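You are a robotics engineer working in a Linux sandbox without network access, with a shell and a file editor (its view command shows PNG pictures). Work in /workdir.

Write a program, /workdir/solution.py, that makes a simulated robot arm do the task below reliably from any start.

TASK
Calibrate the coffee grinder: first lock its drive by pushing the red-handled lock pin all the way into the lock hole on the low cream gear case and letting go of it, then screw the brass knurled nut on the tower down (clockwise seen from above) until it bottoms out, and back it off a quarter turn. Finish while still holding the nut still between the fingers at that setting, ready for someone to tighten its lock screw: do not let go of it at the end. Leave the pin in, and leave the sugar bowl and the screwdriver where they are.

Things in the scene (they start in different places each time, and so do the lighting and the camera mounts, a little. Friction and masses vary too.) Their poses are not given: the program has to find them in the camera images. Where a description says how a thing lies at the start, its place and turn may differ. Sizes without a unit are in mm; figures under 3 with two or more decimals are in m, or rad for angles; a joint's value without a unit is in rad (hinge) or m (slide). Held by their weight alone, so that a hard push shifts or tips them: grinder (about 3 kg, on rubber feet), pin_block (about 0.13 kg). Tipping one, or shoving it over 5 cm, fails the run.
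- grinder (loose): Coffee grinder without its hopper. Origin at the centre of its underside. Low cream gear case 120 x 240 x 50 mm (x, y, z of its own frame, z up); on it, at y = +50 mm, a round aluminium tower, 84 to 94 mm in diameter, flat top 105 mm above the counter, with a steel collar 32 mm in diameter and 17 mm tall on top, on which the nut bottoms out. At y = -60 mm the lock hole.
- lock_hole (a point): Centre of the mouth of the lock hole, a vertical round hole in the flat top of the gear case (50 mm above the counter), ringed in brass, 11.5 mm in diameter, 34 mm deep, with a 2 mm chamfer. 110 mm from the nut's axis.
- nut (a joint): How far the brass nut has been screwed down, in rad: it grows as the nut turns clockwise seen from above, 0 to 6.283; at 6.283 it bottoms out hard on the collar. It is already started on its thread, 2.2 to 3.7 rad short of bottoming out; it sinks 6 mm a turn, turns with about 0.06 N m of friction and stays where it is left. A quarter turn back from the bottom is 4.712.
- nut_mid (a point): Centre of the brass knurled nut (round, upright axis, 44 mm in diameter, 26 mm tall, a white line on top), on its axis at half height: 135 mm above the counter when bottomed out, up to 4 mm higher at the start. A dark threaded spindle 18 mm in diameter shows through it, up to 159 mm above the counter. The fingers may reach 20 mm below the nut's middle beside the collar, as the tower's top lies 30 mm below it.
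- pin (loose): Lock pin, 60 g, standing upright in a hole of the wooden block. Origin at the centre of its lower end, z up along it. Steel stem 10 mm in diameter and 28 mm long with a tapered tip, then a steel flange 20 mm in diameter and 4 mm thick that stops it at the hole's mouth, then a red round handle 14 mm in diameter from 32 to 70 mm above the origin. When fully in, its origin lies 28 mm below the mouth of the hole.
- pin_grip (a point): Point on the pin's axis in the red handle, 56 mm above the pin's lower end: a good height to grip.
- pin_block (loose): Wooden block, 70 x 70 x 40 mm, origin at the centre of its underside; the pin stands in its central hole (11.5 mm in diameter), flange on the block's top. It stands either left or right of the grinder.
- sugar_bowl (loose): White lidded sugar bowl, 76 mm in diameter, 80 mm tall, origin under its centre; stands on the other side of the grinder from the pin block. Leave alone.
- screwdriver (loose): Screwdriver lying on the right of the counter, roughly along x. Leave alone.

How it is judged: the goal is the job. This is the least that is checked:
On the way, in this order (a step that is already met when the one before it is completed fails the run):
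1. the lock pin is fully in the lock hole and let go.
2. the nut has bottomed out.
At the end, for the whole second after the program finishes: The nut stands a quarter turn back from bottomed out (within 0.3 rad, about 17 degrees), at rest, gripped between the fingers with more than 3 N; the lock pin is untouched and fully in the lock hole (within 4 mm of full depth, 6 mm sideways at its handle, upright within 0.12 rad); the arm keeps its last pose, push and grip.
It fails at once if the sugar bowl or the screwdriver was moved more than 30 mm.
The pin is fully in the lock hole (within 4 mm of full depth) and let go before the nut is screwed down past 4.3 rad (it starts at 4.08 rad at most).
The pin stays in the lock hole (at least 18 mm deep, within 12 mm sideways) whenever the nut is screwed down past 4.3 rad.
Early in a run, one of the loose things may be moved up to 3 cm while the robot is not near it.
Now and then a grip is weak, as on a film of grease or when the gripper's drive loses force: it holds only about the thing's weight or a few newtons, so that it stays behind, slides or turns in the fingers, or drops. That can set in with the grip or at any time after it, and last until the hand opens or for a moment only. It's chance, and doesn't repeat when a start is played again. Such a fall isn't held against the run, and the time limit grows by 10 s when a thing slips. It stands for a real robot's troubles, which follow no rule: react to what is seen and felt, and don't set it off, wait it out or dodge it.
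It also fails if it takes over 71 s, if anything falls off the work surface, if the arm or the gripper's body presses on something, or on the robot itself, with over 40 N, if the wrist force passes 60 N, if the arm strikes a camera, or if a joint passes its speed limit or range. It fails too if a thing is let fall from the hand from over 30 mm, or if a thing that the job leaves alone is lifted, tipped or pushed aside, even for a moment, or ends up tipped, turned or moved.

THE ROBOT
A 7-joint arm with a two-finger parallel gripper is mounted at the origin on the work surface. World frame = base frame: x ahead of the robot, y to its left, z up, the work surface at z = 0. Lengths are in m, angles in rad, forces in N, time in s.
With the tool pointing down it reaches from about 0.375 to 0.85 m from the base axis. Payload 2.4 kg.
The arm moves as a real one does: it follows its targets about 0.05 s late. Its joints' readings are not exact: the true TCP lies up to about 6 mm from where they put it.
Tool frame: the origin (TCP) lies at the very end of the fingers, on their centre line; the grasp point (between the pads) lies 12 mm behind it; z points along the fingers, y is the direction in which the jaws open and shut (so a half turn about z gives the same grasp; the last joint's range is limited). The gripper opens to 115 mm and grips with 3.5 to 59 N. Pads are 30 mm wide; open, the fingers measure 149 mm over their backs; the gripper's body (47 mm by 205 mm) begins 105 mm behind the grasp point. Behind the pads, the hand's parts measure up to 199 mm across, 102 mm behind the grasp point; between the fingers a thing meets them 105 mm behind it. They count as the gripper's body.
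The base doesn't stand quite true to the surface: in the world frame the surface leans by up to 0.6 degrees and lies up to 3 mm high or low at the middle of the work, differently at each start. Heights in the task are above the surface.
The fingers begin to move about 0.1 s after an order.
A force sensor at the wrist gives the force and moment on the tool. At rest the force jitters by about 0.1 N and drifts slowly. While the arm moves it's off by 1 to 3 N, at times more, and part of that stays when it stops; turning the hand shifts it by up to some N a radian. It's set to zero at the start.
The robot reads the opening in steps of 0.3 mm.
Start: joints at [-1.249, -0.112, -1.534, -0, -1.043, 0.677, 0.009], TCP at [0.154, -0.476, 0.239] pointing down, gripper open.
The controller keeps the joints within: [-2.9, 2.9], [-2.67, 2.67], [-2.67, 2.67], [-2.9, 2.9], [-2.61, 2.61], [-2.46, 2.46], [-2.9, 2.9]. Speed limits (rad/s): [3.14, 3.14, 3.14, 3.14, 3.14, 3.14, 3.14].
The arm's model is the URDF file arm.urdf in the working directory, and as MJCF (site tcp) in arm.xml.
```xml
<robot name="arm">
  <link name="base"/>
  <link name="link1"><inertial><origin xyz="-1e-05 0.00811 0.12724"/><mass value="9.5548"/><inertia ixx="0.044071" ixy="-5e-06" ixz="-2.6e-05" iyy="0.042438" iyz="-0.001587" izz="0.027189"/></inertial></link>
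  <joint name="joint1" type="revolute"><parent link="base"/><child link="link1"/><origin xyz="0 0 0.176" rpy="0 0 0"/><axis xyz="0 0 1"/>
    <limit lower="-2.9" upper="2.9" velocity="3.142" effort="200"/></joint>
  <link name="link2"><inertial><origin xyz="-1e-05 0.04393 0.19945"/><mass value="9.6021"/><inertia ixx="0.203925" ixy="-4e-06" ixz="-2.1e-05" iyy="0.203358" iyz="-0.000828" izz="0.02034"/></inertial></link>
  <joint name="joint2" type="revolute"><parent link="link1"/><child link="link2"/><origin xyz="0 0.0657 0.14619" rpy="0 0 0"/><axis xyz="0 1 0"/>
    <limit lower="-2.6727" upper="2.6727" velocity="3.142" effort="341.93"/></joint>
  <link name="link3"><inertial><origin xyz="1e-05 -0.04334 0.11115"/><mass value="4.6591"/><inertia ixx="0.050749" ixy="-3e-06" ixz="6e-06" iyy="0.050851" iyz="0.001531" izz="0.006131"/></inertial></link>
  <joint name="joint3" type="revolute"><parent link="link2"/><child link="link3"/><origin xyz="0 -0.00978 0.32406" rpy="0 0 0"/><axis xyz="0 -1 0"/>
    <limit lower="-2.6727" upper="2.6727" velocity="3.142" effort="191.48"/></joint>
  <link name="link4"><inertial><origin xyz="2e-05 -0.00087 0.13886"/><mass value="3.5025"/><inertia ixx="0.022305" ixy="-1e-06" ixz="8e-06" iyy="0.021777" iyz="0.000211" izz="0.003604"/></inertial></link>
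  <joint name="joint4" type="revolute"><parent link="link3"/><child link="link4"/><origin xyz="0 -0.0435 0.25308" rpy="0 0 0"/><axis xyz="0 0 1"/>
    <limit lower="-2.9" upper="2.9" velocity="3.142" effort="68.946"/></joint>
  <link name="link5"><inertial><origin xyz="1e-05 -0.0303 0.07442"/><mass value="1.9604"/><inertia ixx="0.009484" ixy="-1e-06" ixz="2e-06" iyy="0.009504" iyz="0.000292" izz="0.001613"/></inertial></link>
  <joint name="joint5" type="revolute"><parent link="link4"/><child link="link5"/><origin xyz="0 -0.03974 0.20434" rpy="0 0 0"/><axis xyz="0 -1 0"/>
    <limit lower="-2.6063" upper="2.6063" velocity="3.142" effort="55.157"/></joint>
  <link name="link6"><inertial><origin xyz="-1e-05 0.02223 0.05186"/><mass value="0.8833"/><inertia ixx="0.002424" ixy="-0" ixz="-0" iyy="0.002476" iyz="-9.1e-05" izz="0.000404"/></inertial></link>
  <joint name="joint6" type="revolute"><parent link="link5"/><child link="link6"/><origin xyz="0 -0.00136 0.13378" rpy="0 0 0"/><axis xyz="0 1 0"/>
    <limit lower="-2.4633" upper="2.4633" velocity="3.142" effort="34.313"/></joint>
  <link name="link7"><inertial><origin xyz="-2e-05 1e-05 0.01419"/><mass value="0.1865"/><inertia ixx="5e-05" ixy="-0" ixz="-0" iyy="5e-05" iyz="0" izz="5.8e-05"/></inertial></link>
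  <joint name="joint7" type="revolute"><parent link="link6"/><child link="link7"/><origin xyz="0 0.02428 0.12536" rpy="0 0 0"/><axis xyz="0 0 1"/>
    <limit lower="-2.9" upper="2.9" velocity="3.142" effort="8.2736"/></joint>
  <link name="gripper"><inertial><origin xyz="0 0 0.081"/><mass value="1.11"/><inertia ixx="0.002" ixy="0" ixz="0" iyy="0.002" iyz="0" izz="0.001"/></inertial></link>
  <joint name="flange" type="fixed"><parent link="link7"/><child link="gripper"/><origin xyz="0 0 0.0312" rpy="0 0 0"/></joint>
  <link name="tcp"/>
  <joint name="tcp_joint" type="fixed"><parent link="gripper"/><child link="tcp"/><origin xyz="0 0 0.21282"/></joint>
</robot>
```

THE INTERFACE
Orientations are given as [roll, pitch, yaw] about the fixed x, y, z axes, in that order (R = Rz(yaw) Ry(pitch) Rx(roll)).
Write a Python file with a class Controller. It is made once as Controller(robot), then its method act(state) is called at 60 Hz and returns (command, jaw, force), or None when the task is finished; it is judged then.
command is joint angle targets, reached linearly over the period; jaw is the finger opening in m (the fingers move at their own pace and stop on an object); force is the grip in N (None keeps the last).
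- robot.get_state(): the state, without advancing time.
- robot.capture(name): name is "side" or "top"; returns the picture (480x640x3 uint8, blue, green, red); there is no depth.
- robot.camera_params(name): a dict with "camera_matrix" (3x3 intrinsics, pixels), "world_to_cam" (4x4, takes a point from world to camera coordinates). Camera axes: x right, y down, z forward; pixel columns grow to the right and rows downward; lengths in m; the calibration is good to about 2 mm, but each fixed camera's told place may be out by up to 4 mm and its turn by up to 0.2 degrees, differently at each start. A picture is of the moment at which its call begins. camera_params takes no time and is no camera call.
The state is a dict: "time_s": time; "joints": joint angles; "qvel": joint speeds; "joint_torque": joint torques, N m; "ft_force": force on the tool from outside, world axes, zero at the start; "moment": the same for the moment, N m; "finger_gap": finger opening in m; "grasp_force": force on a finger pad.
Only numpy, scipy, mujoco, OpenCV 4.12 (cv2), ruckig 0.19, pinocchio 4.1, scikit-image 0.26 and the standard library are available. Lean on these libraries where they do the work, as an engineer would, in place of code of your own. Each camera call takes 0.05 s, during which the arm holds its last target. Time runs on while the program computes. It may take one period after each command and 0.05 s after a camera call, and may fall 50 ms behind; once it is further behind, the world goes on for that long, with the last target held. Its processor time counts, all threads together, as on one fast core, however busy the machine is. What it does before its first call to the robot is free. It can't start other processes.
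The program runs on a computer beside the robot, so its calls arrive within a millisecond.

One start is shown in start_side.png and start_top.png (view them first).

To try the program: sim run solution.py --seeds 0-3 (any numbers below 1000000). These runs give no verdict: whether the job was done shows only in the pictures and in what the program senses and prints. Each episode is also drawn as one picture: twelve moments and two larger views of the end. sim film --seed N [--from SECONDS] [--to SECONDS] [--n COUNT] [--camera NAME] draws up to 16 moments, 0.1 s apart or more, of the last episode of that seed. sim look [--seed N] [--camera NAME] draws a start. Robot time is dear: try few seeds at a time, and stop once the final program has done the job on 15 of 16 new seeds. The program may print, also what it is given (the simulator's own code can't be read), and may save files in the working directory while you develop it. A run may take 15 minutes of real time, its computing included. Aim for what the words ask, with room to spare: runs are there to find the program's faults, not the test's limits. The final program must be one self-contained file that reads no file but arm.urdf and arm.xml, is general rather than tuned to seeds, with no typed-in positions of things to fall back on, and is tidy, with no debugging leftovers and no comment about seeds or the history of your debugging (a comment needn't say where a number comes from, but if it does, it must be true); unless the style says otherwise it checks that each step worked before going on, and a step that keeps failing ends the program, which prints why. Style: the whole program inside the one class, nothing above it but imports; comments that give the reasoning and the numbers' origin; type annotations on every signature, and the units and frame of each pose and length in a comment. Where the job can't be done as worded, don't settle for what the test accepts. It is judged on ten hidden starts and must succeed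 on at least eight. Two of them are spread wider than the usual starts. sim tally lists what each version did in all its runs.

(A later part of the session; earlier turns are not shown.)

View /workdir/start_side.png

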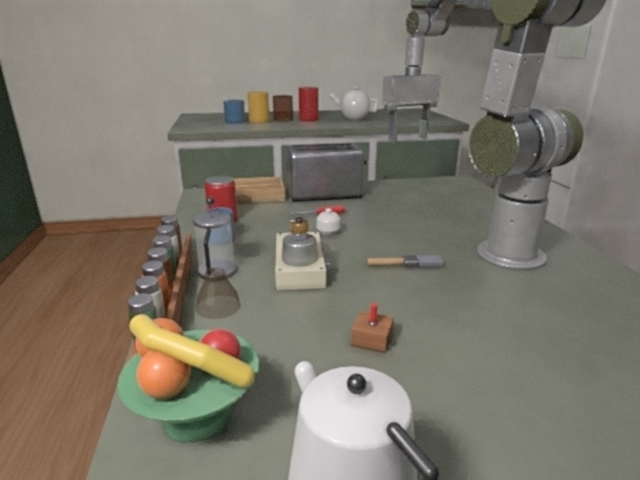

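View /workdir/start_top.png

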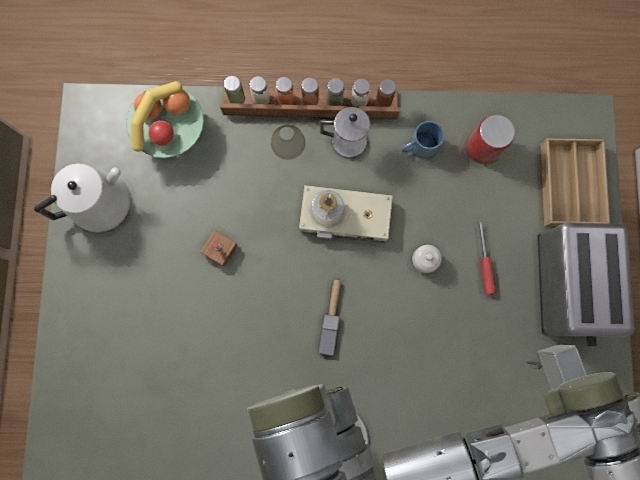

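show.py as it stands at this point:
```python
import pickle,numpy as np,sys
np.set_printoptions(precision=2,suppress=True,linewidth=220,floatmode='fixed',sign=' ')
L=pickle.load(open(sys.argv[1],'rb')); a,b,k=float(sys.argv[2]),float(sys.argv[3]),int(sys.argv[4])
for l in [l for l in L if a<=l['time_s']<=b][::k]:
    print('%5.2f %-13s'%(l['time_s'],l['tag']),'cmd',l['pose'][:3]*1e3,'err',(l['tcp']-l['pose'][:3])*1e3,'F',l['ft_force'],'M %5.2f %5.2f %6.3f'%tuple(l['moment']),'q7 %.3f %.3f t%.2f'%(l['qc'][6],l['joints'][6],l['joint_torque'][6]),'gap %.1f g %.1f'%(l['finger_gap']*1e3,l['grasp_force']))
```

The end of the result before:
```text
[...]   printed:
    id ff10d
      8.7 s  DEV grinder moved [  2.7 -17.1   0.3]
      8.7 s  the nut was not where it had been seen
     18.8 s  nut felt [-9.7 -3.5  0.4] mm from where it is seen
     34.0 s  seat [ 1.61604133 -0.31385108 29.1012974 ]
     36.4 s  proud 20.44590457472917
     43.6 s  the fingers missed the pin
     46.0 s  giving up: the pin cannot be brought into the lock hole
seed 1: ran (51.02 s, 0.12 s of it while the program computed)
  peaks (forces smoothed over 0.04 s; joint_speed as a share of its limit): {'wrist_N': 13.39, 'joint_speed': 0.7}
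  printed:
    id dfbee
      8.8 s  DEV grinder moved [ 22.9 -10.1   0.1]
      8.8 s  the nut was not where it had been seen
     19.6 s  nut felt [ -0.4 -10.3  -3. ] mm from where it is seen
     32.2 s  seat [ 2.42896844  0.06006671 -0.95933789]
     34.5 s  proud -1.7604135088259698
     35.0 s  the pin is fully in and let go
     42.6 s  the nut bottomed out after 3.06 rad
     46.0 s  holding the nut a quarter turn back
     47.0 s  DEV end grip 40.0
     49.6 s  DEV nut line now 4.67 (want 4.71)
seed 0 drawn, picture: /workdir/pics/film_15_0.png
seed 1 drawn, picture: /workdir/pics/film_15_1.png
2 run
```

```bash
cd /workdir; python show.py data/Lff10d.pkl 0 37 12 | cut -c1-190
```

View /workdir/pics/film_15_0.png

```text
 0.00 travel/move   cmd [ 152.61 -469.87  230.09] err [ 0.00  0.00 -0.01] F [ 0.00  0.00  0.00] M -0.00 -0.00 -0.003 q7 0.010 0.009 t0.02 gap 115.4 g 0.0
 0.32 travel/move   cmd [ 152.61 -469.87  234.80] err [ -2.28   4.76 -10.77] F [-1.31 -1.40  0.26] M -0.17  0.11 -0.010 q7 0.010 0.009 t0.32 gap 115.4 g 0.0
 0.52 travel/move   cmd [ 155.77 -466.71  235.00] err [-3.63 -0.80 -3.62] F [-0.22 -0.25 -1.18] M -0.02  0.02 -0.015 q7 -0.006 0.008 t-0.39 gap 115.4 g 0.0
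 0.72 travel/move   cmd [ 193.78 -429.35  235.00] err [-17.87 -19.31   1.57] F [-3.39 -2.33 -0.43] M -0.07  0.15 -0.000 q7 -0.093 -0.073 t-0.32 gap 115.4 g 0.0
 0.92 travel/move   cmd [ 274.48 -368.66  235.00] err [-27.07 -20.50   3.65] F [-1.98 -1.09 -2.46] M -0.00  0.07  0.002 q7 -0.091 -0.098 t0.37 gap 115.4 g 0.0
 1.12 travel/move   cmd [ 363.33 -307.48  235.00] err [-26.64 -17.45   2.20] F [-2.70  1.27 -0.61] M  0.06  0.07 -0.012 q7 -0.076 -0.079 t0.28 gap 115.4 g 0.0
 1.32 travel/move   cmd [ 424.25 -253.45  235.00] err [-12.56 -11.51   0.74] F [-2.35  0.90 -1.56] M  0.15 -0.06 -0.014 q7 -0.126 -0.100 t-0.41 gap 115.4 g 0.0
 1.52 travel/move   cmd [ 439.71 -237.99  235.00] err [-0.33  1.63  0.64] F [-1.13  1.40 -0.85] M  0.15 -0.00  0.012 q7 -0.187 -0.181 t-0.25 gap 115.4 g 0.0
 1.82 travel/move   cmd [ 442.10 -231.79  235.00] err [-2.02 -4.79  0.53] F [-2.05 -0.62 -0.55] M -0.00  0.08 -0.002 q7 -0.180 -0.186 t0.36 gap 112.6 g 0.0
 2.02 travel/move   cmd [ 459.65 -185.79  235.00] err [ -6.84 -22.56   0.28] F [-1.89 -2.16 -1.35] M -0.15  0.13 -0.024 q7 -0.126 -0.148 t0.38 gap 95.9 g 0.0
 2.23 travel/move   cmd [ 491.96 -101.08  235.00] err [-11.63 -28.78   0.37] F [-4.86 -1.05  0.05] M  0.02  0.23 -0.022 q7 -0.027 -0.058 t0.38 gap 95.1 g 0.0
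 2.42 travel/move   cmd [526.01 -11.80 235.00] err [-10.73 -27.03   0.30] F [-2.54 -0.47 -1.86] M  0.02  0.11 -0.018 q7 0.066 0.040 t0.37 gap 95.1 g 0.0
 2.62 travel/move   cmd [ 550.44   52.22  235.00] err [ -5.62 -13.21  -1.20] F [-1.78  0.05 -0.71] M  0.15  0.05 -0.020 q7 0.120 0.108 t0.34 gap 95.1 g 0.0
 2.83 travel/move   cmd [ 557.32   70.28  235.00] err [ 0.29 -0.24 -1.56] F [-1.74  0.57 -0.56] M  0.12 -0.01 -0.023 q7 0.133 0.132 t0.31 gap 95.1 g 0.0
 3.02 feel_n/move   cmd [ 557.37   70.39  230.50] err [ 0.02  0.01  4.48] F [-2.92 -0.84 -0.06] M  0.04  0.12 -0.017 q7 0.133 0.133 t0.33 gap 95.1 g 0.0
 3.23 feel_n/move   cmd [ 557.37   70.39  196.34] err [  1.57   0.00  16.51] F [-2.48 -2.20  0.34] M  0.01  0.08 -0.027 q7 0.133 0.133 t0.30 gap 95.1 g 0.0
 3.42 feel_n/move   cmd [ 557.37   70.39  170.94] err [-2.02 -0.61  2.51] F [-3.92 -1.49 -1.36] M -0.04  0.17 -0.027 q7 0.133 0.133 t0.30 gap 95.1 g 0.0
 3.62 feel_n/descen cmd [ 557.37   70.39  170.00] err [ 0.28 -0.28 -1.80] F [-3.15 -1.33 -1.32] M -0.02  0.12 -0.025 q7 0.133 0.133 t0.33 gap 95.1 g 0.0
 3.83 feel_n/descen cmd [ 557.37   70.39  158.00] err [ 0.55 -0.10  3.76] F [-2.18 -1.09 -0.66] M  0.01  0.13 -0.022 q7 0.133 0.133 t0.28 gap 95.1 g 0.0
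 4.03 feel_n/descen cmd [ 557.37   70.39  146.00] err [ 0.18 -0.26  3.95] F [-2.92 -0.38 -0.31] M  0.01  0.10 -0.018 q7 0.133 0.133 t0.27 gap 95.1 g 0.0
 4.22 feel_n/descen cmd [ 557.37   70.39  134.00] err [ 0.44 -0.25  5.05] F [-2.42 -1.74 -0.21] M -0.01  0.10 -0.020 q7 0.133 0.133 t0.30 gap 95.1 g 0.0
 4.42 feel_n/wait   cmd [ 557.37   70.39  127.00] err [ 0.15 -0.21  0.02] F [-2.83 -0.86 -1.76] M  0.02  0.06 -0.020 q7 0.133 0.133 t0.28 gap 95.1 g 0.0
 4.62 grip/wait     cmd [ 557.37   70.39  127.00] err [ 0.96 -0.15 -0.06] F [-2.46 -1.26 -0.59] M  0.00  0.09 -0.019 q7 0.133 0.133 t0.25 gap 94.5 g 0.0
 4.83 feel_n/grip   cmd [ 557.37   70.39  127.00] err [-0.26 -4.33 -0.98] F [ -2.28 -11.35   0.24] M -2.19  0.01  0.026 q7 0.133 0.133 t0.29 gap 76.2 g 4.3
 5.03 feel_n/grip   cmd [ 557.37   70.39  127.00] err [-0.27 -3.66 -0.98] F [-2.49 -9.34  0.84] M -1.92  0.06  0.014 q7 0.133 0.133 t0.26 gap 77.8 g 4.0
 5.22 feel_n/grip   cmd [ 557.37   70.39  127.00] err [-0.30 -3.13 -0.97] F [-2.44 -8.51  1.29] M -1.80  0.08  0.017 q7 0.133 0.133 t0.28 gap 78.9 g 3.9
 5.42 feel_n/grip   cmd [ 557.37   70.39  127.00] err [-0.29 -3.25 -0.99] F [-2.70 -8.53  1.31] M -1.84  0.09  0.015 q7 0.133 0.133 t0.28 gap 78.6 g 3.9
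 5.62 feel_n/grip   cmd [ 557.37   70.39  127.00] err [-0.28 -3.57 -1.00] F [-2.87 -8.92  1.60] M -1.92  0.09  0.012 q7 0.133 0.133 t0.29 gap 77.8 g 4.0
 5.83 feel_n/grip   cmd [ 557.37   70.39  127.00] err [-0.27 -3.64 -1.01] F [-2.68 -9.29  1.49] M -1.94  0.10  0.020 q7 0.133 0.133 t0.26 gap 77.8 g 4.0
 6.03 feel_n/grip   cmd [ 557.37   70.39  127.00] err [-0.28 -3.52 -1.00] F [-2.57 -8.91  1.72] M -1.91  0.09  0.017 q7 0.133 0.133 t0.30 gap 78.1 g 4.0
 6.22 feel_n/wait   cmd [ 557.37   70.39  127.00] err [-0.23 -2.92 -1.00] F [-3.18 -6.62  1.51] M -1.16  0.13 -0.009 q7 0.133 0.133 t0.29 gap 79.5 g 2.3
 6.42 feel_n/move   cmd [ 557.37   66.07  127.00] err [-0.47  3.43 -1.50] F [-3.15 -1.10 -0.95] M -0.01  0.11 -0.033 q7 0.126 0.133 t-0.35 gap 84.9 g 0.0
 6.62 feel_n/move   cmd [ 557.37   50.50  127.00] err [-0.31  4.53 -0.55] F [-3.28 -1.70 -0.31] M -0.07  0.11 -0.020 q7 0.098 0.105 t-0.30 gap 84.9 g 0.0
 6.83 travel/move   cmd [ 557.37   49.65  128.33] err [-0.11  0.38 -1.36] F [-2.77 -0.30 -0.65] M  0.06  0.12 -0.023 q7 0.097 0.097 t-0.28 gap 84.9 g 0.0
 7.03 travel/move   cmd [ 557.37   49.65  158.12] err [ -5.22  -0.31 -20.16] F [-3.80 -1.79 -3.24] M -0.02  0.21 -0.032 q7 0.097 0.097 t-0.31 gap 84.9 g 0.0
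 7.22 travel/move   cmd [ 557.37   49.65  211.47] err [  0.02  -0.04 -15.30] F [-2.61 -0.94 -0.19] M -0.02  0.10 -0.026 q7 0.097 0.097 t-0.34 gap 84.9 g 0.0
 7.42 travel/move   cmd [ 557.37   49.65  234.57] err [ 1.08  0.16  4.21] F [-3.72 -0.46  1.85] M  0.00  0.15 -0.020 q7 0.097 0.097 t-0.29 gap 84.9 g 0.0
 7.62 travel/move   cmd [ 556.50   47.54  235.00] err [-0.76  2.11  0.36] F [-3.04 -0.48 -1.80] M  0.04  0.12 -0.026 q7 0.093 0.096 t-0.33 gap 84.9 g 0.0
 7.83 travel/move   cmd [ 542.57   13.49  235.00] err [ 8.35 17.02 -0.78] F [-1.35  1.62 -1.35] M  0.15  0.02 -0.031 q7 0.033 0.059 t-0.39 gap 84.9 g 0.0
 8.03 travel/move   cmd [510.59 -64.72 235.00] err [ 12.59  27.55   0.41] F [-2.56  0.17 -2.31] M  0.09  0.07 -0.022 q7 -0.118 -0.067 t-0.46 gap 84.9 g 0.0
 8.22 travel/move   cmd [ 474.04 -154.10  235.00] err [ 12.18  25.57   1.86] F [-3.16 -0.09  0.77] M -0.01  0.07 -0.028 q7 -0.305 -0.250 t-0.45 gap 84.9 g 0.0
 8.43 travel/move   cmd [ 447.50 -218.99  235.00] err [  5.56  11.85   1.28] F [-3.47 -3.20  0.14] M -0.15  0.16 -0.035 q7 -0.446 -0.415 t-0.36 gap 84.9 g 0.0
 8.62 travel/move   cmd [ 439.80 -237.83  235.00] err [-0.83 -0.93  1.57] F [-3.40 -3.32 -1.10] M -0.13  0.18 -0.032 q7 -0.487 -0.483 t-0.28 gap 84.9 g 0.0
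 8.88 travel/move   cmd [ 441.60 -233.47  235.00] err [-2.25 -5.15  0.70] F [-3.29 -1.75 -1.34] M -0.05  0.14 -0.022 q7 -0.478 -0.486 t0.36 gap 86.3 g 0.0
 9.07 travel/move   cmd [ 458.95 -191.47  235.00] err [ -7.37 -20.06  -0.85] F [-3.58 -3.42 -0.29] M -0.15  0.16 -0.027 q7 -0.386 -0.424 t0.42 gap 94.8 g 0.0
 9.28 travel/move   cmd [ 493.19 -108.59  235.00] err [-12.78 -27.66  -1.10] F [-3.31 -1.44  0.15] M -0.01  0.18 -0.018 q7 -0.208 -0.265 t0.40 gap 95.1 g 0.0
 9.47 travel/move   cmd [529.77 -20.04 235.00] err [-12.22 -25.13  -1.26] F [-2.85 -1.81  0.76] M  0.01  0.09 -0.024 q7 -0.030 -0.079 t0.40 gap 95.1 g 0.0
 9.68 travel/move   cmd [ 554.24   39.17  235.00] err [ -6.55 -10.26  -2.93] F [-1.08 -0.38  0.57] M  0.14  0.04 -0.023 q7 0.078 0.055 t0.33 gap 95.1 g 0.0
 9.88 travel/move   cmd [ 560.07   53.30  235.00] err [-1.26  1.17 -2.61] F [-2.78  0.13 -0.63] M  0.09  0.08 -0.031 q7 0.103 0.101 t0.30 gap 95.1 g 0.0
10.07 feel_n/move   cmd [ 560.08   53.31  228.83] err [-0.02  0.97  5.57] F [-3.36 -0.39 -0.47] M  0.02  0.14 -0.025 q7 0.103 0.103 t0.32 gap 95.1 g 0.0
10.28 feel_n/move   cmd [ 560.08   53.31  193.05] err [  0.89   0.80  15.61] F [-3.88 -1.92 -0.48] M -0.03  0.09 -0.018 q7 0.103 0.103 t0.32 gap 95.1 g 0.0
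10.47 feel_n/move   cmd [ 560.08   53.31  170.51] err [-2.04  0.56  1.15] F [-3.11 -1.30 -1.52] M -0.03  0.19 -0.031 q7 0.103 0.103 t0.33 gap 95.1 g 0.0
10.68 feel_n/descen cmd [ 560.08   53.31  169.00] err [ 0.35  0.93 -0.44] F [-2.64 -1.16  0.12] M  0.01  0.11 -0.017 q7 0.103 0.103 t0.36 gap 95.1 g 0.0
10.88 feel_n/descen cmd [ 560.08   53.31  157.00] err [-0.17  0.89  3.29] F [-3.39 -1.45 -1.22] M  0.01  0.15 -0.022 q7 0.103 0.103 t0.30 gap 95.1 g 0.0
11.07 feel_n/descen cmd [ 560.08   53.31  145.00] err [ 0.05  0.45  3.96] F [-2.89 -0.94 -1.17] M -0.01  0.10 -0.028 q7 0.103 0.103 t0.30 gap 95.1 g 0.0
11.28 feel_n/descen cmd [ 560.08   53.31  133.00] err [ 0.39  0.29  5.17] F [-3.42 -0.99 -0.19] M -0.00  0.12 -0.022 q7 0.103 0.103 t0.27 gap 95.1 g 0.0
11.47 feel_n/wait   cmd [ 560.08   53.31  127.00] err [-0.30  0.25 -0.70] F [-2.42 -0.99 -3.15] M  0.00  0.09 -0.016 q7 0.103 0.103 t0.25 gap 95.1 g 0.0
11.68 grip/wait     cmd [ 560.08   53.31  127.00] err [ 0.63  0.25 -0.26] F [-2.85 -1.63 -0.36] M -0.01  0.10 -0.024 q7 0.103 0.103 t0.25 gap 93.7 g 0.0
11.88 feel_n/grip   cmd [ 560.08   53.31  127.00] err [-0.09  0.16 -0.98] F [-2.69 -1.30 -0.70] M -0.02  0.08 -0.019 q7 0.103 0.103 t0.24 gap 71.5 g 0.0
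12.07 feel_n/grip   cmd [ 560.08   53.31  127.00] err [-0.47 -1.90 -1.30] F [-2.05 -7.24 -0.89] M -1.69  0.03  0.062 q7 0.103 0.102 t0.25 gap 46.9 g 4.0
12.28 feel_n/wait   cmd [ 560.08   53.31  127.00] err [-0.44 -3.37 -1.28] F [-2.42 -7.27 -1.66] M -1.44  0.00  0.042 q7 0.103 0.102 t0.26 gap 43.8 g 4.0
12.47 feel_n/move   cmd [ 560.08   53.31  127.00] err [-0.30 -1.33 -1.20] F [-2.95 -0.23 -0.45] M  0.04  0.09 -0.021 q7 0.103 0.103 t0.25 gap 51.5 g 0.0
12.68 feel_n/move   cmd [ 560.08   49.80  127.00] err [ 0.08  0.63 -0.22] F [-2.93 -0.85 -0.74] M  0.04  0.10 -0.026 q7 0.097 0.099 t-0.32 gap 75.6 g 0.0
12.88 feel_n/move   cmd [ 560.08   49.78  127.00] err [ 0.04 -0.31 -0.03] F [-3.03 -0.87 -0.47] M -0.00  0.10 -0.035 q7 0.051 0.082 t-0.49 gap 84.9 g 0.0
13.07 feel_n/move   cmd [ 560.08   49.78  127.00] err [ 0.03 -0.39 -0.04] F [-2.02 -1.52 -0.65] M -0.04  0.11 -0.042 q7 -0.262 -0.144 t-0.65 gap 84.9 g 0.0
13.28 feel_n/move   cmd [ 560.08   49.78  127.00] err [ 0.00 -0.25 -0.04] F [-3.66 -1.82 -1.87] M -0.06  0.12 -0.044 q7 -0.701 -0.571 t-0.62 gap 84.9 g 0.0
13.47 feel_n/move   cmd [ 560.08   49.78  127.00] err [-0.00 -0.22 -0.04] F [-3.54 -3.01  0.13] M -0.08  0.09 -0.044 q7 -1.140 -1.011 t-0.59 gap 84.9 g 0.0
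13.68 feel_n/move   cmd [ 560.08   49.78  127.00] err [ 0.01 -0.27 -0.04] F [-1.58 -4.12 -0.23] M -0.12  0.09 -0.033 q7 -1.437 -1.378 t-0.30 gap 84.9 g 0.0
13.88 feel_n/wait   cmd [ 560.08   49.78  127.00] err [ 0.00 -0.29 -0.04] F [-1.98 -4.32 -0.37] M -0.12  0.08 -0.040 q7 -1.474 -1.473 t-0.27 gap 84.9 g 0.0
14.07 grip/wait     cmd [ 560.08   49.78  127.00] err [-0.03 -0.07 -0.05] F [-1.82 -4.24 -0.29] M -0.10  0.08 -0.045 q7 -1.474 -1.474 t-0.29 gap 84.9 g 0.0
14.28 feel_n/grip   cmd [ 560.08   49.78  127.00] err [ 0.16  0.03 -0.02] F [-1.80 -4.36 -0.43] M -0.10  0.07 -0.049 q7 -1.474 -1.474 t-0.29 gap 69.6 g 0.0
14.47 feel_n/grip   cmd [ 560.08   49.78  127.00] err [-6.47 -0.07 -0.54] F [-10.60  -4.08   5.22] M -0.01  2.18 -0.061 q7 -1.474 -1.474 t-0.33 gap 49.9 g 4.1
14.68 feel_n/grip   cmd [ 560.08   49.78  127.00] err [-5.97 -0.07 -0.47] F [-9.25 -3.88  3.55] M  0.03  1.97 -0.066 q7 -1.474 -1.474 t-0.31 gap 51.0 g 3.9
14.88 feel_n/grip   cmd [ 560.08   49.78  127.00] err [-6.26 -0.06 -0.51] F [-9.90 -4.31  3.83] M -0.05  2.05 -0.052 q7 -1.474 -1.474 t-0.30 gap 50.4 g 4.0
15.07 feel_n/grip   cmd [ 560.08   49.78  127.00] err [-6.05 -0.07 -0.46] F [-9.59 -4.08  3.96] M -0.02  1.99 -0.062 q7 -1.474 -1.474 t-0.31 gap 50.7 g 4.0
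15.28 feel_n/wait   cmd [ 560.08   49.78  127.00] err [-4.96 -0.04 -0.37] F [-6.84 -4.29  1.55] M -0.06  1.37 -0.056 q7 -1.474 -1.474 t-0.31 gap 53.2 g 2.8
15.47 feel_n/move   cmd [ 554.43   49.78  127.00] err [ 1.12 -0.03 -0.31] F [-4.60 -4.11  2.17] M -0.00  0.84 -0.058 q7 -1.473 -1.474 t-0.13 gap 54.0 g 1.5
15.68 feel_n/descen cmd [ 550.42   49.78  127.00] err [ 1.24 -0.44  1.27] F [-1.18 -4.35 -0.47] M -0.10  0.09 -0.047 q7 -1.473 -1.474 t0.30 gap 54.0 g 0.0
15.88 feel_n/descen cmd [ 550.42   49.78  123.67] err [ 0.65 -0.66  3.63] F [-1.86 -4.47 -0.00] M -0.12  0.11 -0.055 q7 -1.473 -1.473 t0.28 gap 54.0 g 0.0
16.07 feel_n/descen cmd [ 550.42   49.78  118.67] err [ 0.23 -0.73  3.24] F [-1.31 -4.63 -0.01] M -0.12  0.05 -0.048 q7 -1.473 -1.473 t0.30 gap 54.0 g 0.0
16.27 feel_n/descen cmd [ 550.42   49.78  113.67] err [-0.46 -0.62  1.81] F [-1.59 -4.81 -0.47] M -0.12  0.07 -0.051 q7 -1.473 -1.473 t0.31 gap 54.0 g 0.0
16.48 feel_n/descen cmd [ 550.42   49.78  108.67] err [-0.23  0.05  1.49] F [-1.64 -4.25 -0.56] M -0.11  0.06 -0.044 q7 -1.473 -1.473 t0.29 gap 54.0 g 0.0
16.68 feel_n/descen cmd [ 550.42   49.78  103.67] err [-0.16  0.25  1.70] F [-2.25 -4.27 11.10] M -0.13  0.64 -0.036 q7 -1.473 -1.473 t0.28 gap 54.0 g 6.5
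16.88 travel/move   cmd [ 550.42   49.78  111.53] err [-0.14  0.24 -6.17] F [-2.73 -4.37 11.08] M -0.10  0.72 -0.039 q7 -1.473 -1.473 t0.31 gap 54.0 g 5.9
17.07 travel/move   cmd [ 550.42   49.78  156.01] err [ -4.47  -0.10 -26.61] F [-1.67 -5.98 -1.35] M -0.13  0.15 -0.046 q7 -1.473 -1.473 t0.34 gap 54.0 g 0.0
17.27 travel/move   cmd [ 550.42   49.78  213.87] err [  0.87   0.37 -17.65] F [-1.36 -4.75  0.61] M -0.11  0.09 -0.048 q7 -1.473 -1.473 t0.31 gap 54.0 g 0.0
17.48 travel/move   cmd [ 550.42   49.78  234.75] err [ 1.76  0.37  1.90] F [-1.29 -3.86  0.67] M -0.12  0.09 -0.049 q7 -1.473 -1.473 t0.26 gap 54.0 g 0.0
17.68 travel/move   cmd [ 549.18   46.61  235.00] err [ 0.02  3.28 -1.26] F [-2.02 -4.19 -1.12] M -0.12  0.07 -0.052 q7 -1.478 -1.473 t-0.24 gap 54.0 g 0.0
17.88 travel/move   cmd [ 534.24    8.61  235.00] err [ 8.40 20.31 -1.05] F [-0.40 -2.45 -1.25] M -0.01  0.03 -0.047 q7 -1.546 -1.517 t-0.42 gap 54.0 g 0.0
18.07 travel/move   cmd [502.53 -72.10 235.00] err [ 12.62  29.82   0.46] F [-1.55 -2.23 -0.26] M -0.05  0.06 -0.046 q7 -1.705 -1.651 t-0.45 gap 54.0 g 0.0
18.27 travel/move   cmd [ 467.30 -161.77  235.00] err [ 12.74  27.81   1.71] F [-1.51 -4.93 -0.08] M -0.11  0.04 -0.046 q7 -1.895 -1.838 t-0.43 gap 54.0 g 0.0
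18.48 travel/move   cmd [ 440.55 -229.85  235.00] err [  6.52  14.39   1.32] F [-1.93 -6.40 -2.10] M -0.29  0.11 -0.057 q7 -2.043 -2.008 t-0.33 gap 54.0 g 0.0
18.68 travel/move   cmd [ 431.95 -251.72  235.00] err [-0.94  1.51 -0.29] F [-2.25 -5.64 -0.73] M -0.23  0.16 -0.046 q7 -2.090 -2.084 t-0.31 gap 54.0 g 0.0
18.98 travel/move   cmd [ 433.36 -255.21  235.00] err [-1.53  3.32  0.32] F [-2.28 -4.14 -1.02] M -0.06  0.10 -0.057 q7 -2.094 -2.091 t-0.33 gap 54.5 g 0.0
19.18 travel/move   cmd [ 451.76 -293.21  235.00] err [-7.66 18.62  1.65] F [-3.24 -2.69  0.34] M  0.04  0.15 -0.047 q7 -2.138 -2.121 t-0.37 gap 60.0 g 0.0
19.38 travel/move   cmd [ 490.86 -373.92  235.00] err [-12.63  28.97   0.49] F [-2.75 -4.48 -1.93] M -0.04  0.10 -0.050 q7 -2.215 -2.192 t-0.34 gap 60.0 g 0.0
19.57 travel/move   cmd [ 534.45 -463.92  235.00] err [-13.30  28.35  -3.51] F [-1.30 -5.13 -0.81] M -0.10  0.07 -0.051 q7 -2.279 -2.262 t-0.35 gap 60.0 g 0.0
19.77 travel/move   cmd [ 576.40 -550.54  235.00] err [-11.81  25.33  -4.14] F [-1.11 -4.84 -0.30] M -0.16  0.03 -0.042 q7 -2.328 -2.315 t-0.33 gap 60.0 g 0.0
19.98 travel/move   cmd [ 601.24 -601.82  235.00] err [ -5.65   8.79 -11.70] F [-1.03 -7.23 -0.06] M -0.28  0.00 -0.051 q7 -2.352 -2.347 t-0.31 gap 60.0 g 0.0
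20.18 travel/move   cmd [ 605.54 -610.70  235.00] err [ -1.09   0.72 -17.08] F [-2.05 -5.21 -0.43] M -0.12  0.08 -0.046 q7 -2.355 -2.355 t-0.29 gap 60.0 g 0.0
20.38 pick_p/move   cmd [ 605.54 -610.70  224.50] err [-0.18 -0.33  3.13] F [-1.83 -4.75  0.83] M -0.11  0.10 -0.050 q7 -2.355 -2.355 t-0.32 gap 60.0 g 0.0
20.57 pick_p/move   cmd [ 605.54 -610.70  173.08] err [ 0.72 -0.56 21.12] F [-1.34 -4.67 -0.40] M -0.08  0.07 -0.045 q7 -2.355 -2.355 t-0.32 gap 60.0 g 0.0
20.77 pick_p/move   cmd [ 605.54 -610.70  114.06] err [ 0.94 -0.47 18.44] F [-2.78 -5.63 -0.96] M -0.09  0.05 -0.044 q7 -2.355 -2.355 t-0.31 gap 60.0 g 0.0
20.98 pick_p/move   cmd [ 605.54 -610.70   94.54] err [-1.07  1.75 -2.67] F [ 0.16 -5.13 -1.35] M -0.13 -0.07 -0.050 q7 -2.355 -2.355 t-0.29 gap 60.0 g 0.8
21.18 pick_p/settle cmd [ 605.54 -610.70   94.37] err [ 0.04 -0.68  1.65] F [-1.93 -5.17  0.30] M -0.13  0.09 -0.052 q7 -2.355 -2.355 t-0.31 gap 60.0 g 0.0
21.38 pick_p/settle cmd [ 605.54 -610.70   94.37] err [-0.12  0.05  0.52] F [-2.04 -4.40 -0.31] M -0.11  0.08 -0.055 q7 -2.355 -2.355 t-0.28 gap 60.0 g 0.0
21.57 pick_p/descen cmd [ 605.54 -610.70   90.37] err [ 0.34  0.06  4.05] F [-1.78 -3.62 -0.19] M -0.07  0.07 -0.045 q7 -2.355 -2.355 t-0.32 gap 60.0 g 0.0
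21.77 pick_p/descen cmd [ 605.54 -610.70   78.37] err [ 0.70 -0.91  5.56] F [-1.55 -3.72 -0.67] M -0.09  0.07 -0.044 q7 -2.355 -2.355 t-0.30 gap 60.0 g 0.0
21.98 pick_p/descen cmd [ 605.54 -610.70   66.37] err [ 3.32 -1.89  8.82] F [ 1.69 -3.19 15.56] M  0.20  0.34 -0.138 q7 -2.355 -2.355 t-0.29 gap 60.0 g 6.4
22.18 lock/open     cmd [ 605.54 -610.70   74.79] err [ 0.50 -0.98 -0.53] F [-4.99 -5.79 10.88] M -0.13  1.18  0.147 q7 -2.355 -2.357 t-0.09 gap 54.3 g 5.4
22.48 travel/move   cmd [ 605.54 -610.70   80.95] err [-0.10 -0.80 -6.70] F [ 1.60 -5.75  1.41] M -0.21 -0.22 -0.057 q7 -2.355 -2.356 t-0.07 gap 52.9 g 1.2
22.68 travel/move   cmd [ 605.54 -610.70  126.52] err [ -1.55   3.34 -34.41] F [ 4.98 -5.76 -9.78] M -0.19 -1.33 -0.041 q7 -2.355 -2.356 t-0.01 gap 59.5 g 3.4
22.88 travel/move   cmd [ 605.54 -610.70  195.10] err [ -2.17   0.88 -26.99] F [-0.74 -3.25 -0.20] M -0.15  0.10 -0.042 q7 -2.355 -2.356 t-0.04 gap 60.0 g 0.0
23.07 travel/move   cmd [ 605.54 -610.70  232.11] err [ 0.94 -0.89 -4.58] F [-2.46 -4.82  2.81] M -0.11  0.06 -0.052 q7 -2.355 -2.356 t0.00 gap 60.0 g 0.0
23.27 travel/move   cmd [ 605.51 -610.31  235.00] err [-0.02  0.52 -3.88] F [-1.56 -4.01 -1.06] M -0.07  0.03 -0.041 q7 -2.355 -2.356 t0.10 gap 60.0 g 0.0
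23.48 travel/move   cmd [ 603.82 -587.53  235.00] err [ -4.08 -15.49  -7.62] F [-1.93 -7.29 -1.40] M -0.30  0.08 -0.050 q7 -2.337 -2.347 t0.32 gap 60.0 g 0.0
23.68 travel/move   cmd [ 598.72 -518.56  235.00] err [ -2.37 -30.51  -2.46] F [-5.02 -5.55 -0.59] M -0.23  0.05 -0.052 q7 -2.279 -2.301 t0.38 gap 60.0 g 0.0
23.88 travel/move   cmd [ 592.08 -428.83  235.00] err [  0.67 -30.59   0.72] F [-1.20 -4.41  0.00] M -0.09  0.06 -0.052 q7 -2.192 -2.220 t0.38 gap 60.0 g 0.0
24.07 travel/move   cmd [ 585.87 -344.83  235.00] err [  1.37 -24.94   0.71] F [-1.13 -2.45 -3.32] M -0.12 -0.05 -0.053 q7 -2.096 -2.124 t0.37 gap 60.0 g 0.0
24.27 travel/move   cmd [ 582.58 -300.49  235.00] err [ 1.25 -8.31  4.24] F [-1.47 -3.18  0.45] M  0.03  0.10 -0.048 q7 -2.040 -2.052 t0.31 gap 60.0 g 0.0
24.48 pick_p/move   cmd [ 582.18 -295.05  234.95] err [ 0.01 -1.13  3.61] F [-2.26 -4.46 -0.30] M -0.10  0.09 -0.055 q7 -2.033 -2.034 t0.28 gap 60.0 g 0.0
24.68 pick_p/move   cmd [ 582.18 -295.05  218.83] err [ 1.40 -2.13 13.76] F [-2.16 -4.18  1.66] M -0.11  0.09 -0.058 q7 -2.033 -2.034 t0.33 gap 60.0 g 0.0
24.88 pick_p/move   cmd [ 582.18 -295.05  162.08] err [ 0.25 -1.56 24.62] F [-1.90 -3.81  0.83] M -0.14  0.07 -0.052 q7 -2.033 -2.034 t0.29 gap 60.0 g 0.0
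25.07 pick_p/move   cmd [ 582.18 -295.05  107.69] err [-2.11 -0.32 13.62] F [-1.62 -4.30 -2.32] M -0.09  0.16 -0.049 q7 -2.033 -2.034 t0.30 gap 60.0 g 0.0
25.27 pick_p/move   cmd [ 582.18 -295.05   94.37] err [-1.96 -0.42 -0.81] F [-2.04 -4.87 -1.63] M -0.11  0.10 -0.054 q7 -2.033 -2.034 t0.30 gap 60.0 g 0.0
25.48 pick_p/settle cmd [ 582.18 -295.05   94.37] err [ 1.08 -2.04  2.49] F [-1.45 -4.54 -0.22] M -0.13  0.06 -0.045 q7 -2.033 -2.034 t0.33 gap 60.0 g 0.0
25.68 pick_p/settle cmd [ 582.18 -295.05   94.37] err [-0.44 -0.93  0.33] F [-1.89 -4.43 -0.47] M -0.12  0.07 -0.049 q7 -2.033 -2.033 t0.31 gap 60.0 g 0.0
25.88 pick_p/descen cmd [ 582.18 -295.05   92.37] err [-0.02 -0.25  2.12] F [-1.87 -4.29 -0.15] M -0.11  0.06 -0.055 q7 -2.033 -2.033 t0.30 gap 60.0 g 0.0
26.07 pick_p/descen cmd [ 582.18 -295.05   80.37] err [-0.59  0.31  6.80] F [-2.28 -4.60  0.09] M -0.09  0.12 -0.048 q7 -2.033 -2.033 t0.35 gap 60.0 g 0.0
26.27 pick_p/descen cmd [ 582.18 -295.05   68.37] err [-0.26  0.19  4.64] F [-2.40 -4.42 -0.46] M -0.10  0.08 -0.049 q7 -2.033 -2.033 t0.29 gap 60.0 g 0.0
26.48 pick_p/descen cmd [ 582.18 -295.05   56.37] err [-0.11  0.11  3.66] F [-1.79 -4.80 -0.39] M -0.12  0.07 -0.048 q7 -2.033 -2.033 t0.30 gap 60.0 g 0.0
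26.68 pick_p/settle cmd [ 582.18 -295.05   54.37] err [-0.09  0.10 -1.91] F [-2.34 -3.73 -0.87] M -0.09  0.11 -0.050 q7 -2.033 -2.033 t0.34 gap 60.0 g 0.0
26.88 pick_p/settle cmd [ 582.18 -295.05   54.37] err [-0.34  0.20 -2.04] F [-2.41 -4.41 -0.73] M -0.10  0.11 -0.054 q7 -2.033 -2.033 t0.28 gap 60.0 g 0.0
27.07 pick_p/settle cmd [ 582.18 -295.05   54.37] err [-0.49  0.27 -1.86] F [-1.70 -4.44 -0.82] M -0.11  0.08 -0.053 q7 -2.033 -2.033 t0.30 gap 60.0 g 0.0
27.27 pick_p/grip   cmd [ 582.18 -295.05   54.37] err [ 0.08  0.01 -0.38] F [-1.46 -4.39 -0.64] M -0.11  0.06 -0.053 q7 -2.033 -2.033 t0.32 gap 57.3 g 0.0
27.48 pick_p/grip   cmd [ 582.18 -295.05   54.37] err [ 0.01  0.05 -0.12] F [-1.82 -4.16 -0.61] M -0.10  0.07 -0.046 q7 -2.033 -2.033 t0.32 gap 34.2 g 0.0
27.68 pick_p/grip   cmd [ 582.18 -295.05   54.37] err [-0.03 -0.13  0.03] F [-1.74 -4.17 -1.22] M -0.11  0.07 -0.045 q7 -2.033 -2.033 t0.32 gap 13.2 g 40.0
27.88 pick_p/move   cmd [ 582.18 -295.05   54.76] err [-0.07 -0.13 -0.41] F [-1.72 -4.44 -0.58] M -0.12  0.08 -0.054 q7 -2.033 -2.033 t0.30 gap 13.2 g 40.0
28.07 pick_p/move   cmd [ 582.18 -295.05   67.70] err [-2.24  1.04 -8.97] F [-1.68 -4.42 -1.42] M -0.12  0.05 -0.050 q7 -2.033 -2.033 t0.30 gap 13.2 g 40.0
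28.27 pick_p/move   cmd [ 582.18 -295.05   83.70] err [ 0.01 -0.13 -4.66] F [-2.64 -4.48 -1.27] M -0.11  0.11 -0.049 q7 -2.033 -2.033 t0.33 gap 13.2 g 40.0
28.48 pick_p/move   cmd [ 582.18 -295.05   94.32] err [ 0.35 -0.33  0.07] F [-2.22 -5.21 -0.64] M -0.12  0.06 -0.046 q7 -2.033 -2.033 t0.35 gap 13.2 g 40.0
28.68 pick_p/move   cmd [ 582.18 -295.05   98.87] err [-1.67  0.77 -3.03] F [-1.63 -4.41 -1.68] M -0.10  0.07 -0.049 q7 -2.033 -2.033 t0.32 gap 13.2 g 40.0
28.88 pick_p/move   cmd [ 582.18 -295.05  140.31] err [ -2.79   1.34 -22.18] F [-4.54 -5.28 -4.06] M -0.07  0.16 -0.048 q7 -2.033 -2.033 t0.34 gap 13.2 g 40.0
29.07 pick_p/move   cmd [ 582.18 -295.05  203.27] err [  1.10  -0.68 -16.45] F [-0.86 -4.93 -0.31] M -0.11  0.08 -0.059 q7 -2.033 -2.033 t0.28 gap 13.2 g 40.0
29.27 pick_p/move   cmd [ 582.18 -295.05  233.63] err [ 2.60 -1.52  5.31] F [-1.75 -4.69  1.94] M -0.12  0.04 -0.055 q7 -2.033 -2.033 t0.36 gap 13.2 g 40.0
29.48 travel/move   cmd [ 581.41 -294.83  235.00] err [ 0.94 -0.39  4.47] F [-1.36 -4.10 -1.31] M -0.10  0.07 -0.046 q7 -2.033 -2.033 t0.29 gap 13.2 g 40.0
29.68 travel/move   cmd [ 555.01 -287.27  235.00] err [17.00 -3.06 -1.90] F [ 0.00 -4.89 -2.21] M -0.18 -0.17 -0.045 q7 -2.041 -2.036 t-0.34 gap 13.2 g 40.0
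29.88 travel/move   cmd [ 491.13 -268.99  235.00] err [24.06 -4.23 -0.06] F [-0.59 -3.97 -2.49] M -0.11  0.05 -0.047 q7 -2.064 -2.055 t-0.33 gap 13.2 g 40.0
30.07 travel/move   cmd [ 440.94 -254.62  235.00] err [11.68 -0.81  4.02] F [-3.31 -3.97 -0.74] M -0.04  0.28 -0.056 q7 -2.086 -2.079 t-0.31 gap 13.2 g 40.0
30.27 travel/move   cmd [ 431.84 -252.02  235.00] err [ 1.96  1.55  4.37] F [-1.96 -4.08 -0.57] M -0.07  0.14 -0.051 q7 -2.090 -2.089 t-0.29 gap 13.2 g 40.0
30.52 travel/move   cmd [ 437.72 -241.57  235.00] err [-3.16 -9.44  0.60] F [-2.65 -7.21 -1.02] M -0.37  0.16 -0.051 q7 -1.989 -2.050 t0.54 gap 13.2 g 40.0
30.73 travel/move   cmd [ 447.30 -203.76  235.00] err [ -3.53 -14.97  -1.09] F [-4.50 -3.00 -1.57] M -0.09  0.10 -0.048 q7 -1.630 -1.743 t0.58 gap 13.2 g 40.0
30.93 travel/move   cmd [ 456.88 -163.84  235.00] err [ -3.18 -14.43  -0.38] F [-2.46 -4.26 -0.87] M -0.07  0.10 -0.043 q7 -1.247 -1.360 t0.57 gap 13.2 g 40.0
31.12 travel/move   cmd [ 466.46 -123.93  235.00] err [ -2.97 -14.41  -0.31] F [-3.45 -3.20 -1.31] M -0.06  0.11 -0.038 q7 -0.862 -0.976 t0.58 gap 13.2 g 40.0
31.32 travel/move   cmd [476.04 -84.02 235.00] err [ -2.76 -14.41  -0.30] F [-2.59 -2.64 -0.74] M -0.03  0.10 -0.031 q7 -0.477 -0.591 t0.58 gap 13.2 g 40.0
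31.52 travel/move   cmd [485.62 -48.46 235.00] err [ -4.54 -10.19  -0.57] F [-3.23 -0.55 -0.81] M  0.10  0.14 -0.029 q7 -0.137 -0.219 t0.40 gap 13.2 g 40.0
31.73 insert/move   cmd [489.96 -42.14 234.99] err [-1.16 -1.31 -1.27] F [-2.27 -0.66 -1.27] M  0.02  0.03 -0.014 q7 -0.077 -0.079 t0.28 gap 13.2 g 40.0
31.93 insert/move   cmd [489.96 -42.14 221.83] err [-0.37 -1.71 11.44] F [-4.40 -0.91  0.08] M -0.01  0.24 -0.021 q7 -0.077 -0.077 t0.34 gap 13.2 g 40.0
32.12 insert/move   cmd [489.96 -42.14 171.13] err [ 1.42 -1.14 20.88] F [-3.54 -0.08 -0.23] M -0.00  0.15 -0.017 q7 -0.077 -0.077 t0.28 gap 13.2 g 40.0
32.33 insert/move   cmd [489.96 -42.14 128.26] err [-1.31 -0.76  8.31] F [-3.29 -2.33 -4.15] M  0.01  0.18 -0.017 q7 -0.077 -0.077 t0.27 gap 13.2 g 40.0
32.52 insert/settle cmd [489.96 -42.14 122.37] err [-0.08 -0.93 -2.27] F [-2.36 -1.01 -1.77] M -0.00  0.07 -0.018 q7 -0.077 -0.077 t0.35 gap 13.2 g 40.0
32.73 insert/settle cmd [489.96 -42.14 122.37] err [ 1.07 -0.47  0.17] F [-2.46 -0.93 -0.46] M -0.00  0.09 -0.023 q7 -0.077 -0.077 t0.34 gap 13.2 g 40.0
32.92 insert/descen cmd [489.96 -42.14 121.87] err [ 0.22 -0.17  0.52] F [-3.10 -1.06 -0.97] M -0.01  0.13 -0.033 q7 -0.077 -0.077 t0.34 gap 13.2 g 40.0
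33.12 insert/descen cmd [489.96 -42.14 115.87] err [-0.50 -0.06  2.52] F [-3.01 -0.38 -1.56] M  0.00  0.15 -0.027 q7 -0.077 -0.077 t0.31 gap 13.2 g 40.0
33.33 insert/descen cmd [489.96 -42.14 109.87] err [-0.12 -0.12  3.75] F [-2.23 -0.98 -0.80] M  0.00  0.12 -0.015 q7 -0.077 -0.077 t0.26 gap 13.2 g 40.0
33.52 insert/descen cmd [489.96 -42.14 103.87] err [-0.30 -0.11  2.39] F [-3.19 -0.85 -0.91] M  0.01  0.11 -0.023 q7 -0.077 -0.077 t0.25 gap 13.2 g 40.0
33.73 insert/descen cmd [489.96 -42.14  97.87] err [-0.14 -0.11  1.87] F [-3.15 -0.73 -0.96] M  0.00  0.11 -0.025 q7 -0.077 -0.077 t0.21 gap 13.2 g 40.0
33.92 insert/descen cmd [489.96 -42.14  91.87] err [-0.06 -0.10  1.80] F [-3.72 -1.10  9.80] M -0.05  0.15 -0.019 q7 -0.077 -0.077 t0.23 gap 13.2 g 40.0
34.12 insert/open   cmd [489.85 -42.14  93.47] err [ 1.83 -0.38 -0.08] F [-5.15 -0.91 11.40] M  0.06  0.45 -0.023 q7 -0.077 -0.077 t0.22 gap 13.7 g 8.2
34.33 press_/move   cmd [489.85 -42.14  93.52] err [ 1.67 -0.24 -1.12] F [-1.73 -1.05  0.12] M -0.02  0.00 -0.017 q7 -0.077 -0.077 t0.18 gap 30.7 g 0.0
34.52 press_/move   cmd [489.85 -42.14 104.86] err [ -2.03   0.09 -10.24] F [-2.91 -0.08 -1.51] M  0.01  0.10 -0.018 q7 -0.077 -0.077 t0.16 gap 32.1 g 0.0
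34.73 press_/move   cmd [489.85 -42.14 112.37] err [ 2.10 -0.33  1.51] F [-1.73 -1.06  1.20] M -0.01  0.02 -0.027 q7 -0.077 -0.077 t0.19 gap 32.1 g 0.0
34.92 press_/open   cmd [489.85 -42.14 112.37] err [-0.65 -0.08  0.92] F [-2.32 -0.83 -0.39] M -0.01  0.07 -0.016 q7 -0.077 -0.077 t0.15 gap 26.0 g 0.0
35.12 press_/open   cmd [489.85 -42.14 112.37] err [ 0.01 -0.09  1.23] F [-2.61 -1.05 -0.01] M  0.03  0.11 -0.023 q7 -0.077 -0.077 t0.11 gap 12.1 g 40.0
35.33 press_/open   cmd [489.85 -42.14 112.37] err [ 0.77 -0.08  1.09] F [-2.96 -1.10  2.88] M -0.01  0.08 -0.021 q7 -0.077 -0.077 t0.12 gap 12.1 g 40.0
35.52 press_/open   cmd [489.85 -42.14 112.37] err [ 1.04 -0.07  1.03] F [-2.85 -1.11  5.44] M  0.00  0.05 -0.020 q7 -0.077 -0.077 t0.08 gap 12.1 g 40.0
35.73 press_/open   cmd [489.85 -42.14 112.37] err [ 1.10 -0.08  1.00] F [-2.52 -0.94  5.97] M  0.01  0.04 -0.019 q7 -0.077 -0.077 t0.08 gap 12.1 g 40.0
35.92 press_/open   cmd [489.85 -42.14 112.37] err [ 1.11 -0.08  1.00] F [-2.97 -1.07  5.88] M  0.02  0.04 -0.029 q7 -0.077 -0.077 t0.07 gap 12.1 g 40.0
36.12 press_/descen cmd [489.85 -42.14 111.12] err [ 1.09 -0.07  2.23] F [-2.89 -1.15  6.10] M  0.02  0.05 -0.022 q7 -0.077 -0.077 t0.09 gap 12.1 g 40.0
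36.33 press_/descen cmd [489.85 -42.14 106.12] err [ 3.82 -0.26  6.86] F [-2.79 -1.00 12.31] M  0.08 -0.04 -0.018 q7 -0.077 -0.077 t0.09 gap 12.1 g 40.0
36.52 lock/open     cmd [489.85 -42.14 112.37] err [ 3.40 -0.20  0.82] F [-1.82 -0.87  6.91] M  0.06 -0.00 -0.022 q7 -0.077 -0.077 t0.06 gap 12.1 g 40.0
36.73 lock/open     cmd [489.85 -42.14 112.37] err [ 0.09  0.08 -1.08] F [-3.64 -0.94 -1.69] M  0.01  0.20 -0.022 q7 -0.077 -0.077 t0.06 gap 23.6 g 0.0
36.92 lock/open     cmd [489.85 -42.14 112.37] err [ 0.41  0.03 -0.81] F [-2.84 -0.61 -1.31] M  0.01  0.13 -0.019 q7 -0.077 -0.077 t0.06 gap 46.9 g 0.0
```

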